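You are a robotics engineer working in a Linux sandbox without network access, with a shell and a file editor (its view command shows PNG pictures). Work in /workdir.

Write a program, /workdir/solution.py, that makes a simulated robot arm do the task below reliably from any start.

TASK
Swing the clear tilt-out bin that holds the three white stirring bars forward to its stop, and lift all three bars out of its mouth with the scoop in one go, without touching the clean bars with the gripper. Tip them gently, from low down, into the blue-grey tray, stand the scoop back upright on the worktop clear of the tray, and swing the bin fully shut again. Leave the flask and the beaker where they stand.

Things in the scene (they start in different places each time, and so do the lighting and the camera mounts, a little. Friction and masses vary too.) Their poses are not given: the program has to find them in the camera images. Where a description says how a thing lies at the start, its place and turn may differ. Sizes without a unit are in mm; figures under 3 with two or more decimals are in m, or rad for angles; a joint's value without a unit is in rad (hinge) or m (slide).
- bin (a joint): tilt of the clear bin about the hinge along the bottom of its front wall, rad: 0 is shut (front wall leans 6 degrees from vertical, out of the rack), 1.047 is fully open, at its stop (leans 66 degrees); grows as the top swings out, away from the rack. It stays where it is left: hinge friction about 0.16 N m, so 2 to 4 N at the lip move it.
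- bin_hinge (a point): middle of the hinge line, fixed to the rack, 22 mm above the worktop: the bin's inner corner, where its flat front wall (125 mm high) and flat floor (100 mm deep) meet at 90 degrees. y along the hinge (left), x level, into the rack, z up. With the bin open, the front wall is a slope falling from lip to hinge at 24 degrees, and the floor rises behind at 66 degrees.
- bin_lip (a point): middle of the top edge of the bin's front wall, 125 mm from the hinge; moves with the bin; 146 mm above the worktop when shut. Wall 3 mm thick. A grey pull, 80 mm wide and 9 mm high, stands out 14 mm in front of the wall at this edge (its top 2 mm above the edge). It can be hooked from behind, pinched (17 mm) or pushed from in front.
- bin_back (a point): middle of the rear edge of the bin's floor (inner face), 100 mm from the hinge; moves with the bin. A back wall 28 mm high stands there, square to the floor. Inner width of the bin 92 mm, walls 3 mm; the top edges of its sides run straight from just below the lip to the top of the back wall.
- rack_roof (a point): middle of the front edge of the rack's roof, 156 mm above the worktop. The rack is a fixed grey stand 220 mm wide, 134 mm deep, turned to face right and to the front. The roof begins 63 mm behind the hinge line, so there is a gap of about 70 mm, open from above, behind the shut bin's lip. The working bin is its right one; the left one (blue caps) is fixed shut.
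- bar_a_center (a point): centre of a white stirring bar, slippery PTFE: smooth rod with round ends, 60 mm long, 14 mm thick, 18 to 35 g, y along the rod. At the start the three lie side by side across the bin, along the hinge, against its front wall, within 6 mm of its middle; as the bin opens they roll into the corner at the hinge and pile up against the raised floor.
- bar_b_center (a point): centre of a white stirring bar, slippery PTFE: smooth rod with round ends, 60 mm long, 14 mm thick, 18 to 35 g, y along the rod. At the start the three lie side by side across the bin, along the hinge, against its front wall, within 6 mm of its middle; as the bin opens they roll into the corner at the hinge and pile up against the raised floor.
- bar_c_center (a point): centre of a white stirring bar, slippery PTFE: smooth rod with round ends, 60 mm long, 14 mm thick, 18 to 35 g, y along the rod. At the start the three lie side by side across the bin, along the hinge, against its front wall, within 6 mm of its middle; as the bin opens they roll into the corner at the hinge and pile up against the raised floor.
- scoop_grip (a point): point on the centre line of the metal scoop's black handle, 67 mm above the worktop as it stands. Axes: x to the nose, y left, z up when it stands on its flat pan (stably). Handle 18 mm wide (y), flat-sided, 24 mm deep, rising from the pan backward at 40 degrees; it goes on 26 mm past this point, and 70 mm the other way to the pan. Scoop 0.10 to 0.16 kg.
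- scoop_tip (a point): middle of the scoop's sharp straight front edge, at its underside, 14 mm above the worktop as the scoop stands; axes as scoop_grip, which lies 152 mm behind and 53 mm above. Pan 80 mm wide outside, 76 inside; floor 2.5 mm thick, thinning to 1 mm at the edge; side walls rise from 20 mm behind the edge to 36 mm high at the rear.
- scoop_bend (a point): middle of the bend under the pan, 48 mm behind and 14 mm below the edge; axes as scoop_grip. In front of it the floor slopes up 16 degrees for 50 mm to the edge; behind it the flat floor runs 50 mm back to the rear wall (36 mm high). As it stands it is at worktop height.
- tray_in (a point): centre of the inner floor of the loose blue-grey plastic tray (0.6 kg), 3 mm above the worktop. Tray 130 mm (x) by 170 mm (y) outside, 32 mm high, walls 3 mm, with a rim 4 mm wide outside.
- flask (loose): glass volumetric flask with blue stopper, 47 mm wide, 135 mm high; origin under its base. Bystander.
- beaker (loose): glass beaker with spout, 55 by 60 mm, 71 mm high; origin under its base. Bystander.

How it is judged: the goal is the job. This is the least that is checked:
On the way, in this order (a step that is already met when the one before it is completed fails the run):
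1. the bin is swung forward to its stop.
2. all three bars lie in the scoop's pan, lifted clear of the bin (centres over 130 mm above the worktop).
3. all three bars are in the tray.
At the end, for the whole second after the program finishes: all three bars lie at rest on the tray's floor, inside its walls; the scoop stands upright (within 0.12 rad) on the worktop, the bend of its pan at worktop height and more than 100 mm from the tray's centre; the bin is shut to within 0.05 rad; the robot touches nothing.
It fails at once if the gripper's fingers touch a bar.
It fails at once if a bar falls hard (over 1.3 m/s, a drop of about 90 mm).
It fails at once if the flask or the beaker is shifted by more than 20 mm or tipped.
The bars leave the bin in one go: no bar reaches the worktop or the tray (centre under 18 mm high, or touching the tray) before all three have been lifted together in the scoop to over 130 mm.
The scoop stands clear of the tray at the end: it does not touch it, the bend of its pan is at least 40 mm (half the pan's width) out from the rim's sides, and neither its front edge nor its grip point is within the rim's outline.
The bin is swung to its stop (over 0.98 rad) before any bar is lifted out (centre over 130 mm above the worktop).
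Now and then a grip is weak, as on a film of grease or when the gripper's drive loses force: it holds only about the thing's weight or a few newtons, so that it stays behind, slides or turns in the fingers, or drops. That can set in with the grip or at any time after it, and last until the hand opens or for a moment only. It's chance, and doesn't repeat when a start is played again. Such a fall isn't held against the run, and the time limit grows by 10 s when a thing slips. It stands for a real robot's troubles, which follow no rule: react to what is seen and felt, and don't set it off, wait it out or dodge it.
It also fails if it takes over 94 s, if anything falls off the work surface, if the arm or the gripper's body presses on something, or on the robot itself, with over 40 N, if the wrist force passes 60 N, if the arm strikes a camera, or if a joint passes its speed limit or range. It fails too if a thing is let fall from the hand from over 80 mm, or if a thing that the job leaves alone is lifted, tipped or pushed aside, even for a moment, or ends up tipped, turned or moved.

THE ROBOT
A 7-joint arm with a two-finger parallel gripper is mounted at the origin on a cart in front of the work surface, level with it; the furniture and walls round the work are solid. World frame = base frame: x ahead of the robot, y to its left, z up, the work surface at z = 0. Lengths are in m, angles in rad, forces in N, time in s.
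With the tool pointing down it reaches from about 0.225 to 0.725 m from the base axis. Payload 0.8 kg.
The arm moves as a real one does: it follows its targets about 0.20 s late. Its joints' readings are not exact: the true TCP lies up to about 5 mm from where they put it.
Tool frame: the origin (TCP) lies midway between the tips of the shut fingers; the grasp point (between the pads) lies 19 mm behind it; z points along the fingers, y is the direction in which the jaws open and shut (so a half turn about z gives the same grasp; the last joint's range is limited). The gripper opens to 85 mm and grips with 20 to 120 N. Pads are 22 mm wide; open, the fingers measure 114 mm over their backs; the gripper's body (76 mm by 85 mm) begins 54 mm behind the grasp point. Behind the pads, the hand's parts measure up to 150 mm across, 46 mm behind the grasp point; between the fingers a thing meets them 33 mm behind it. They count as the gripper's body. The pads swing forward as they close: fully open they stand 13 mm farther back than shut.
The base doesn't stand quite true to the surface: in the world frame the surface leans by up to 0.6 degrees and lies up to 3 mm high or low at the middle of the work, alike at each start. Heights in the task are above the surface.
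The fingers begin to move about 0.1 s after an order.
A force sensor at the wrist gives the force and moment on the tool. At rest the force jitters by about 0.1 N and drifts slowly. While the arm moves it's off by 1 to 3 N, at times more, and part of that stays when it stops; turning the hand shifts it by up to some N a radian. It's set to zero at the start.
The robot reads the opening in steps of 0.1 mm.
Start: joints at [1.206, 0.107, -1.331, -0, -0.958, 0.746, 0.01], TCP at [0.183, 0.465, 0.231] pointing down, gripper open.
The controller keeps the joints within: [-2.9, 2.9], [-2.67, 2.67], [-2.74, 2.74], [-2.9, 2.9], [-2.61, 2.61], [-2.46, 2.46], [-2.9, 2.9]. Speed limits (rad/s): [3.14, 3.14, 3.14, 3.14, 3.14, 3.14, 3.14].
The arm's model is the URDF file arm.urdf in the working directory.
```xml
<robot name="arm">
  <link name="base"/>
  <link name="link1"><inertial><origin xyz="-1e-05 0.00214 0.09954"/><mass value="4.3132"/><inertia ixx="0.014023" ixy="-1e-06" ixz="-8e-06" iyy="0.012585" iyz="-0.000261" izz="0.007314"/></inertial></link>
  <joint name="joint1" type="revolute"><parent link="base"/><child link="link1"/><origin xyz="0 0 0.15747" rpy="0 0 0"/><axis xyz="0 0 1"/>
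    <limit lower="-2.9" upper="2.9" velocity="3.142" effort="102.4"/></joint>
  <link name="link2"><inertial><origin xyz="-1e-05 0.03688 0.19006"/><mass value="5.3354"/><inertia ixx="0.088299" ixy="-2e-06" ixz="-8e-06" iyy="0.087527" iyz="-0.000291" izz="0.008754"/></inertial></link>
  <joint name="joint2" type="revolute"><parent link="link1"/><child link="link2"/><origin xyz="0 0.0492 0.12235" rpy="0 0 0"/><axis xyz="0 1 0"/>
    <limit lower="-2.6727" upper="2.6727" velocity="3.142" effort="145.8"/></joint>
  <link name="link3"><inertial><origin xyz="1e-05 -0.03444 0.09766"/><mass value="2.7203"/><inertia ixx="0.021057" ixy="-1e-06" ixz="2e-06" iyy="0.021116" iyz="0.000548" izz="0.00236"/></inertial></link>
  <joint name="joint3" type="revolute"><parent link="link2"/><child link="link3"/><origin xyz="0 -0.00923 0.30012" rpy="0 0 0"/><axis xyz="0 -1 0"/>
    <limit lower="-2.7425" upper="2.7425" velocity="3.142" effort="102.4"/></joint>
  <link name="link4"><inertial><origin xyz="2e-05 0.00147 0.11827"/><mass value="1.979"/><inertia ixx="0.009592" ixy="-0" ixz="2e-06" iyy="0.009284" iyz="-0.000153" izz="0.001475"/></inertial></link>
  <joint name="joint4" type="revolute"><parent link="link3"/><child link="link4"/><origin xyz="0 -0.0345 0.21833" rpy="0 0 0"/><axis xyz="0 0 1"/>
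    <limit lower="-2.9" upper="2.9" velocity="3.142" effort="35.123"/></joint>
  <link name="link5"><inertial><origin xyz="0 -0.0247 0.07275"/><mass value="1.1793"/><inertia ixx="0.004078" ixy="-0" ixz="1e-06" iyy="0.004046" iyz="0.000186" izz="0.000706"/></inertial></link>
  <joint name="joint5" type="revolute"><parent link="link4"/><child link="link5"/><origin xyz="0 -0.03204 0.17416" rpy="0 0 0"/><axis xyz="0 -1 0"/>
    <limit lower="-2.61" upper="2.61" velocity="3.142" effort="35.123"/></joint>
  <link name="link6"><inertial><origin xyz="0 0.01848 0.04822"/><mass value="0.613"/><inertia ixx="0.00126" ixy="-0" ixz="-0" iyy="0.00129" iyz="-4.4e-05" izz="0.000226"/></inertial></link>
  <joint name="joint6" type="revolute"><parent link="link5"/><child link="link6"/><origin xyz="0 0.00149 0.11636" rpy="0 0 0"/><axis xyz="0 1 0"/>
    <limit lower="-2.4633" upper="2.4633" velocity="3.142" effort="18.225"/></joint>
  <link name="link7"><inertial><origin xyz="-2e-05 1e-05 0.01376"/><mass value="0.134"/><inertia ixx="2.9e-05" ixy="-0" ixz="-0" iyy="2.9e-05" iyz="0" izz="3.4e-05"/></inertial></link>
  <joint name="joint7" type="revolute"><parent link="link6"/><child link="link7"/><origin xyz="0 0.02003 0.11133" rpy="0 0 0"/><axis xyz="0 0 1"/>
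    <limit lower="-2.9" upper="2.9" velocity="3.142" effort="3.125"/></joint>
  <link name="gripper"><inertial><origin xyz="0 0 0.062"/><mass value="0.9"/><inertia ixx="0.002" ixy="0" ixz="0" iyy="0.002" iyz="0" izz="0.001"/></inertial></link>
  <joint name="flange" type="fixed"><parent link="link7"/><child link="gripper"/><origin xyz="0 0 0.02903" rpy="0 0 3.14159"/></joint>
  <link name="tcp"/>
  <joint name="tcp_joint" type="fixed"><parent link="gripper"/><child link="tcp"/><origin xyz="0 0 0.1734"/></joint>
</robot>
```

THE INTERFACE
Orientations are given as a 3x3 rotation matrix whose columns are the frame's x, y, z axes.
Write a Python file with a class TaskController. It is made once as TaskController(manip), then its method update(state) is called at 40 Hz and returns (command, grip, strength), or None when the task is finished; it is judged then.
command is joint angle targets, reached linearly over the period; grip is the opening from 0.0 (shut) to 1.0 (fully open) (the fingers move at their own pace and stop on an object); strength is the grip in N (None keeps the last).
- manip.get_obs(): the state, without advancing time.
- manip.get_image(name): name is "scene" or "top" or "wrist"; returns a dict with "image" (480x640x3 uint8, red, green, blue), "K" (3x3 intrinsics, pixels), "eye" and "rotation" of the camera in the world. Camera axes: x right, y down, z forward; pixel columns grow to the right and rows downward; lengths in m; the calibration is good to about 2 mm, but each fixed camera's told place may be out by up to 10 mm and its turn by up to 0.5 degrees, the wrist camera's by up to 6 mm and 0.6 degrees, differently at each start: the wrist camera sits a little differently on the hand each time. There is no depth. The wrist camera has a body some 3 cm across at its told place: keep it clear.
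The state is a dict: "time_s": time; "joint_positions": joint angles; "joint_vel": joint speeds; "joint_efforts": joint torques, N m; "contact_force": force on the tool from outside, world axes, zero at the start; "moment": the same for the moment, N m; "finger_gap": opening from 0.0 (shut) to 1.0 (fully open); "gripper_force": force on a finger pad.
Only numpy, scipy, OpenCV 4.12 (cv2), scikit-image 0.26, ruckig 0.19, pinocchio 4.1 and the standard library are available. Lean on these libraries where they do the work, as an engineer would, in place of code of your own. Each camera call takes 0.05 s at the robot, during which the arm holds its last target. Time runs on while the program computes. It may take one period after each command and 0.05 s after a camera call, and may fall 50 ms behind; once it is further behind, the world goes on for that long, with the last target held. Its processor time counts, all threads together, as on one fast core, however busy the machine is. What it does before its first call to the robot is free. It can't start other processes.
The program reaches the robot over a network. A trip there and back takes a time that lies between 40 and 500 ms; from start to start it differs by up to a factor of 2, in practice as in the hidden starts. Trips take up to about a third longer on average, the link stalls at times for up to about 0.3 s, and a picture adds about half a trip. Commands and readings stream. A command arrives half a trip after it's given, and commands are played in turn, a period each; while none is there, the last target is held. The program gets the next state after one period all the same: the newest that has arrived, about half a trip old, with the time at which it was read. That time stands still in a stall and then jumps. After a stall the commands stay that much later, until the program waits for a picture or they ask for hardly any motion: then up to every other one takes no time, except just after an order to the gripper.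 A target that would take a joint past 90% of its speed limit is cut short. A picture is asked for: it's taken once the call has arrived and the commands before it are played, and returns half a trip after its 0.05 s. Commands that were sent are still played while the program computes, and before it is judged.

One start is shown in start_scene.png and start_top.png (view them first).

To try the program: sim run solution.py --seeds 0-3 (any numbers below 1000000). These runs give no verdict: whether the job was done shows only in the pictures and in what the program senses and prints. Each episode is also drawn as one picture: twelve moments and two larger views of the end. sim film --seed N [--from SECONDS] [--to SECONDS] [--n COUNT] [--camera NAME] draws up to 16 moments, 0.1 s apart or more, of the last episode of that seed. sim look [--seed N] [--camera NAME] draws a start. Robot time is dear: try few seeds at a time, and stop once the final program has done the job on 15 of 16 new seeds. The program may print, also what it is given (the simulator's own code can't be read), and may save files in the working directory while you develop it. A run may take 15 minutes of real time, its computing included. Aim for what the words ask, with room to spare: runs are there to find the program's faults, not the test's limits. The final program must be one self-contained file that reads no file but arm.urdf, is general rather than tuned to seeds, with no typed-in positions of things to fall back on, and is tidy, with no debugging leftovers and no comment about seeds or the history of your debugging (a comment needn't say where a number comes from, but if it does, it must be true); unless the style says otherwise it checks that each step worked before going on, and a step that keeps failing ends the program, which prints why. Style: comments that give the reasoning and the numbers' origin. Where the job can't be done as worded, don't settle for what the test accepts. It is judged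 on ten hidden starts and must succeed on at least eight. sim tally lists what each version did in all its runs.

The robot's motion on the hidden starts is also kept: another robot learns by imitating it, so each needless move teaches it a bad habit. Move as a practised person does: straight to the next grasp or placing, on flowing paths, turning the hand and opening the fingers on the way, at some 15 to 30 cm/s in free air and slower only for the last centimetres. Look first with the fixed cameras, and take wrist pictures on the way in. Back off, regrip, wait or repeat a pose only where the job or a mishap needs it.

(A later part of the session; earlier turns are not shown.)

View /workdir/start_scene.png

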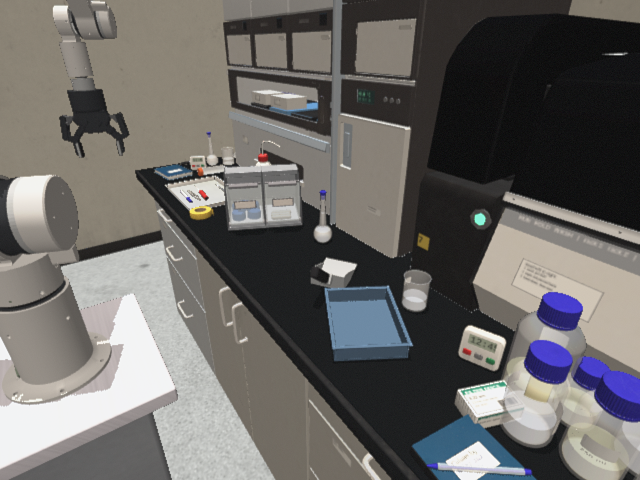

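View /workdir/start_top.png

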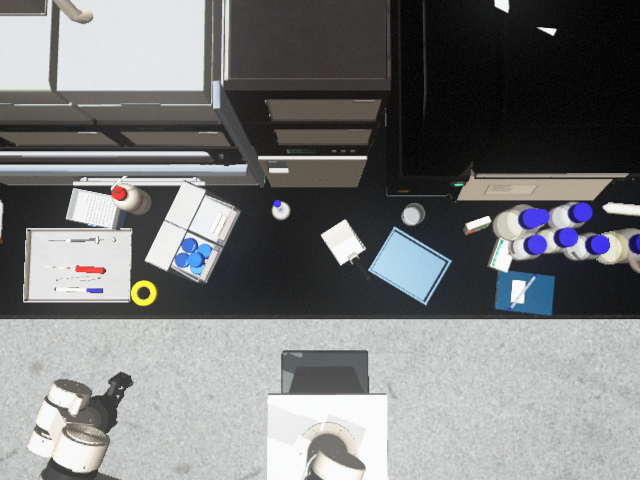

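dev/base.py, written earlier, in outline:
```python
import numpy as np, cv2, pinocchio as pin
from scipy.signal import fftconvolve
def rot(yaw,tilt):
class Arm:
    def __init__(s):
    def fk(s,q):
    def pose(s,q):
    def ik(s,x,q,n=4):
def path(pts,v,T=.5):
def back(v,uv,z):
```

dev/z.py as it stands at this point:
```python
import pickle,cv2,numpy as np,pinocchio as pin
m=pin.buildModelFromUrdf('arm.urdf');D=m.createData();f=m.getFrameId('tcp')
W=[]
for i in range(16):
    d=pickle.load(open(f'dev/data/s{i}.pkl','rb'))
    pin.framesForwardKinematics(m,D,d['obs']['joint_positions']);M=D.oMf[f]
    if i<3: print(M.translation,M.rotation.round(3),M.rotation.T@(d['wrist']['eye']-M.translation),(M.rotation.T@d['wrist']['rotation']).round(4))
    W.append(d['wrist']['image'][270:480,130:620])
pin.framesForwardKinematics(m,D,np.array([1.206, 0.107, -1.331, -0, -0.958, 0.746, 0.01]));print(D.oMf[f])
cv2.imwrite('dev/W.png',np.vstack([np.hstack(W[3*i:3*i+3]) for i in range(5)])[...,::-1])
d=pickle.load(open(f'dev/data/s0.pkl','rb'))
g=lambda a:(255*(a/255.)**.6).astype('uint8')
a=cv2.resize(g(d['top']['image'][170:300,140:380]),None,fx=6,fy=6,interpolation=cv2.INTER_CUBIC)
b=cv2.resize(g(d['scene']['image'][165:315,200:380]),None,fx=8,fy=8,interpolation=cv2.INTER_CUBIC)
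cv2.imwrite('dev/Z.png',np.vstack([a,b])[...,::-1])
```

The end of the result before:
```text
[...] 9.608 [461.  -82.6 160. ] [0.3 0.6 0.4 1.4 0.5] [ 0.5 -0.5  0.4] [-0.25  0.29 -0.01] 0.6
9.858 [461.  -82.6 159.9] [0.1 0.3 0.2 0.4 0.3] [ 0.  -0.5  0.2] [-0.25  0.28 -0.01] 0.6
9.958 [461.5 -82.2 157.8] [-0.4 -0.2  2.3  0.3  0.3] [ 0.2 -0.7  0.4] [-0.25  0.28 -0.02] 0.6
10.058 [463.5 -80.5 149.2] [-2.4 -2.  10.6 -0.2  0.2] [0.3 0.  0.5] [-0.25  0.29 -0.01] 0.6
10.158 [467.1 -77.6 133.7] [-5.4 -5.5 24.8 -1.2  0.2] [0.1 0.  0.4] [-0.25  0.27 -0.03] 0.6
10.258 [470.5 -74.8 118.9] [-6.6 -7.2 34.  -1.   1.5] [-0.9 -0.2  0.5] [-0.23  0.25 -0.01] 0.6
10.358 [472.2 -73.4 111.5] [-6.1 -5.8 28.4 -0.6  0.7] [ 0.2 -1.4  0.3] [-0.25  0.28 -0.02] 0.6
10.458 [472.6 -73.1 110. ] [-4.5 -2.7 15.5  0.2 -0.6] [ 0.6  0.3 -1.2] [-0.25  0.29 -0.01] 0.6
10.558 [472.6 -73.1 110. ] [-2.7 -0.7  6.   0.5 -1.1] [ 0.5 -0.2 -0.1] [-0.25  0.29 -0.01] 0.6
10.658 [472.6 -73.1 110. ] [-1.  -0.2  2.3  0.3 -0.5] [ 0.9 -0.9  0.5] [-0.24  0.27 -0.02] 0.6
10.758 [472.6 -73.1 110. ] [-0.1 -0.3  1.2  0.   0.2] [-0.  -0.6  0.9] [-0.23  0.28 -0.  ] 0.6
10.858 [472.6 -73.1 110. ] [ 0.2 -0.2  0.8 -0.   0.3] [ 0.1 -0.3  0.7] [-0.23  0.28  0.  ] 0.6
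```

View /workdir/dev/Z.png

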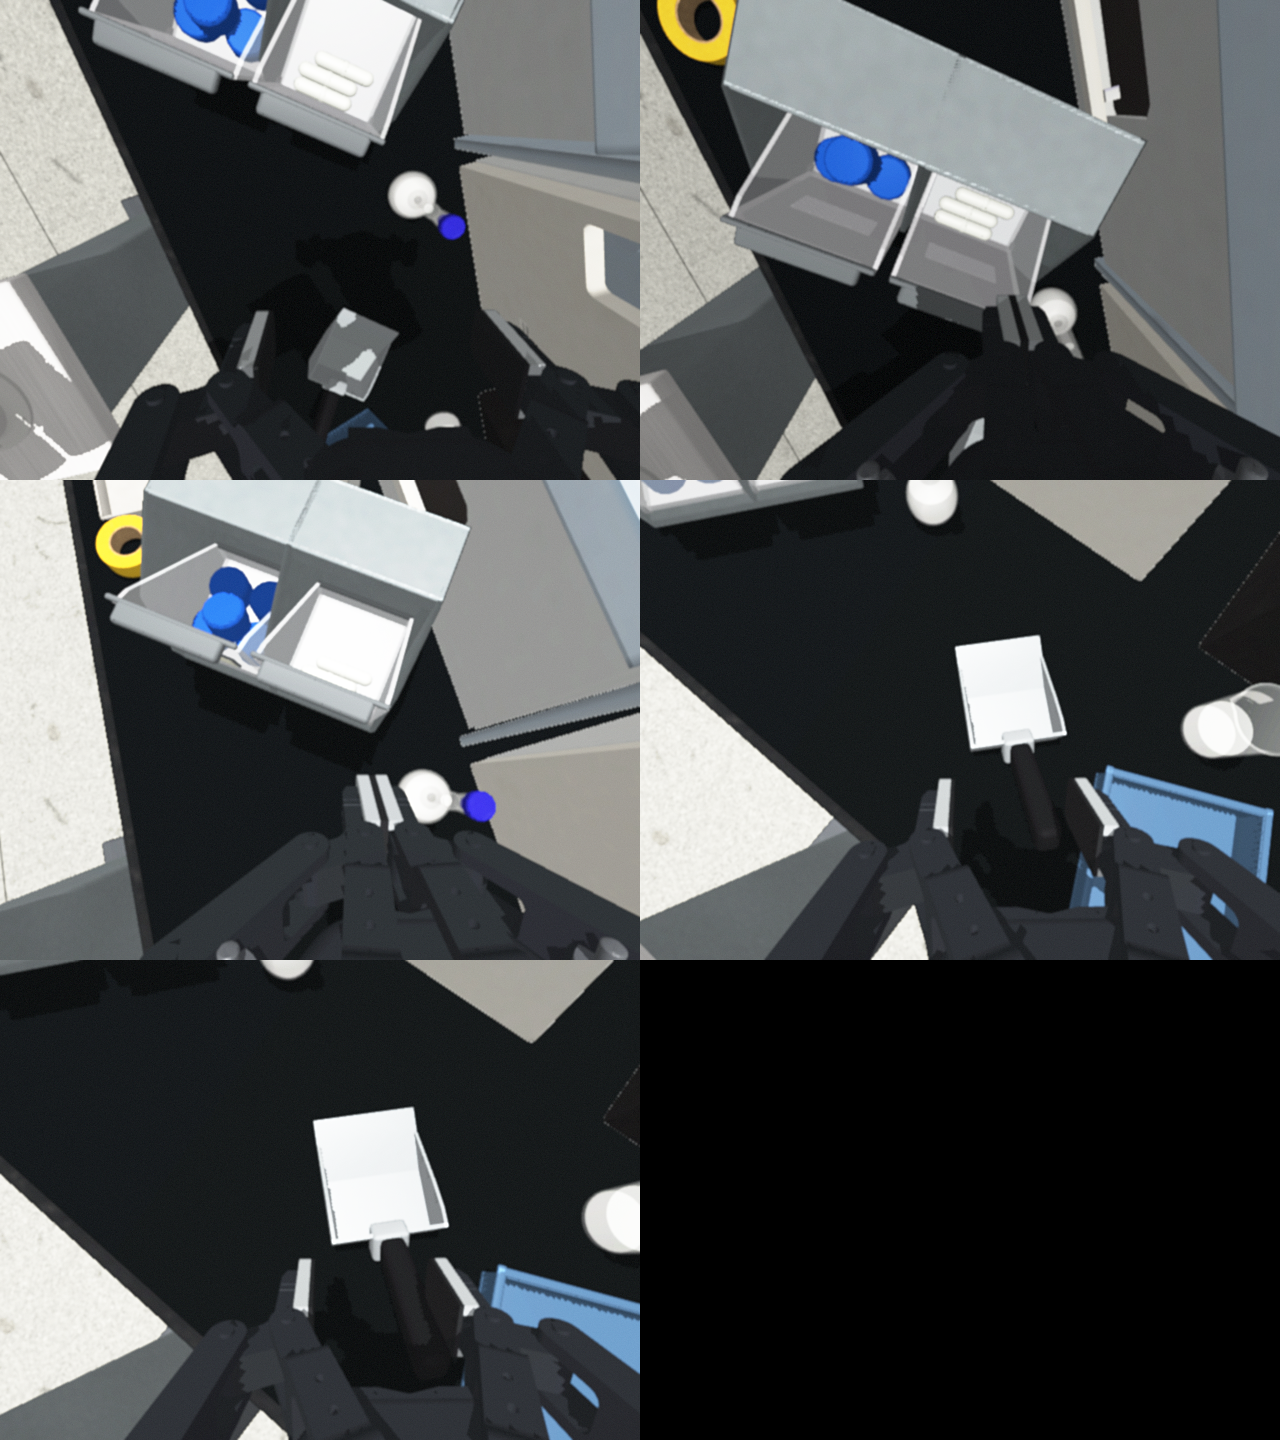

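```bash
cd /workdir; cat > dev/z.py <<'E'
import pickle,cv2,numpy as np,sys
sys.path.insert(0,'dev');from base import *
g=lambda a:(255*(a/255.)**.55).astype('uint8')
a=Arm();out=[]
for i in (0,1,4,9,12,13):
    d=pickle.load(open(f'dev/data/s{i}.pkl','rb'));v=d['wrist'];p,R=a.fk(d['obs']['joint_positions'])
    im=cv2.resize(g(v['image']),None,fx=4,fy=4,interpolation=cv2.INTER_CUBIC)
    for sy in (-1,1):
        P=np.array([[-11,42.5,-13],[11,42.5,-13],[11,42.5,-50],[11,49,-50],[11,49,-13],[11,42.5,-13]])*[1,sy,1]/1e3
        cv2.polylines(im,[((proj(v,P@R.T+p)+.5)*4).astype('int32')],False,(255,0,0),1)
    out.append(np.hstack([im[280*4:400*4,190*4:290*4],im[280*4:400*4,440*4:560*4]]))
cv2.imwrite('dev/Z.png',np.vstack([np.hstack(out[2*i:2*i+2]) for i in range(3)])[...,::-1])
l,im=pickle.load(open('dev/data/ex1.pkl','rb'))
f=lambda i,x,y,w,h,k:cv2.resize(g(im[i]['image'][y:y+h,x:x+w]),None,fx=k,fy=k,interpolation=cv2.INTER_CUBIC)
cv2.imwrite('dev/W.png',np.vstack([f(2,90,0,400,270,4),np.hstack([f(4,280,130,200,200,4),f(0,240,0,200,200,4)])])[...,::-1])
E
python3 dev/z.py
```

View /workdir/dev/Z.png

View /workdir/dev/W.png

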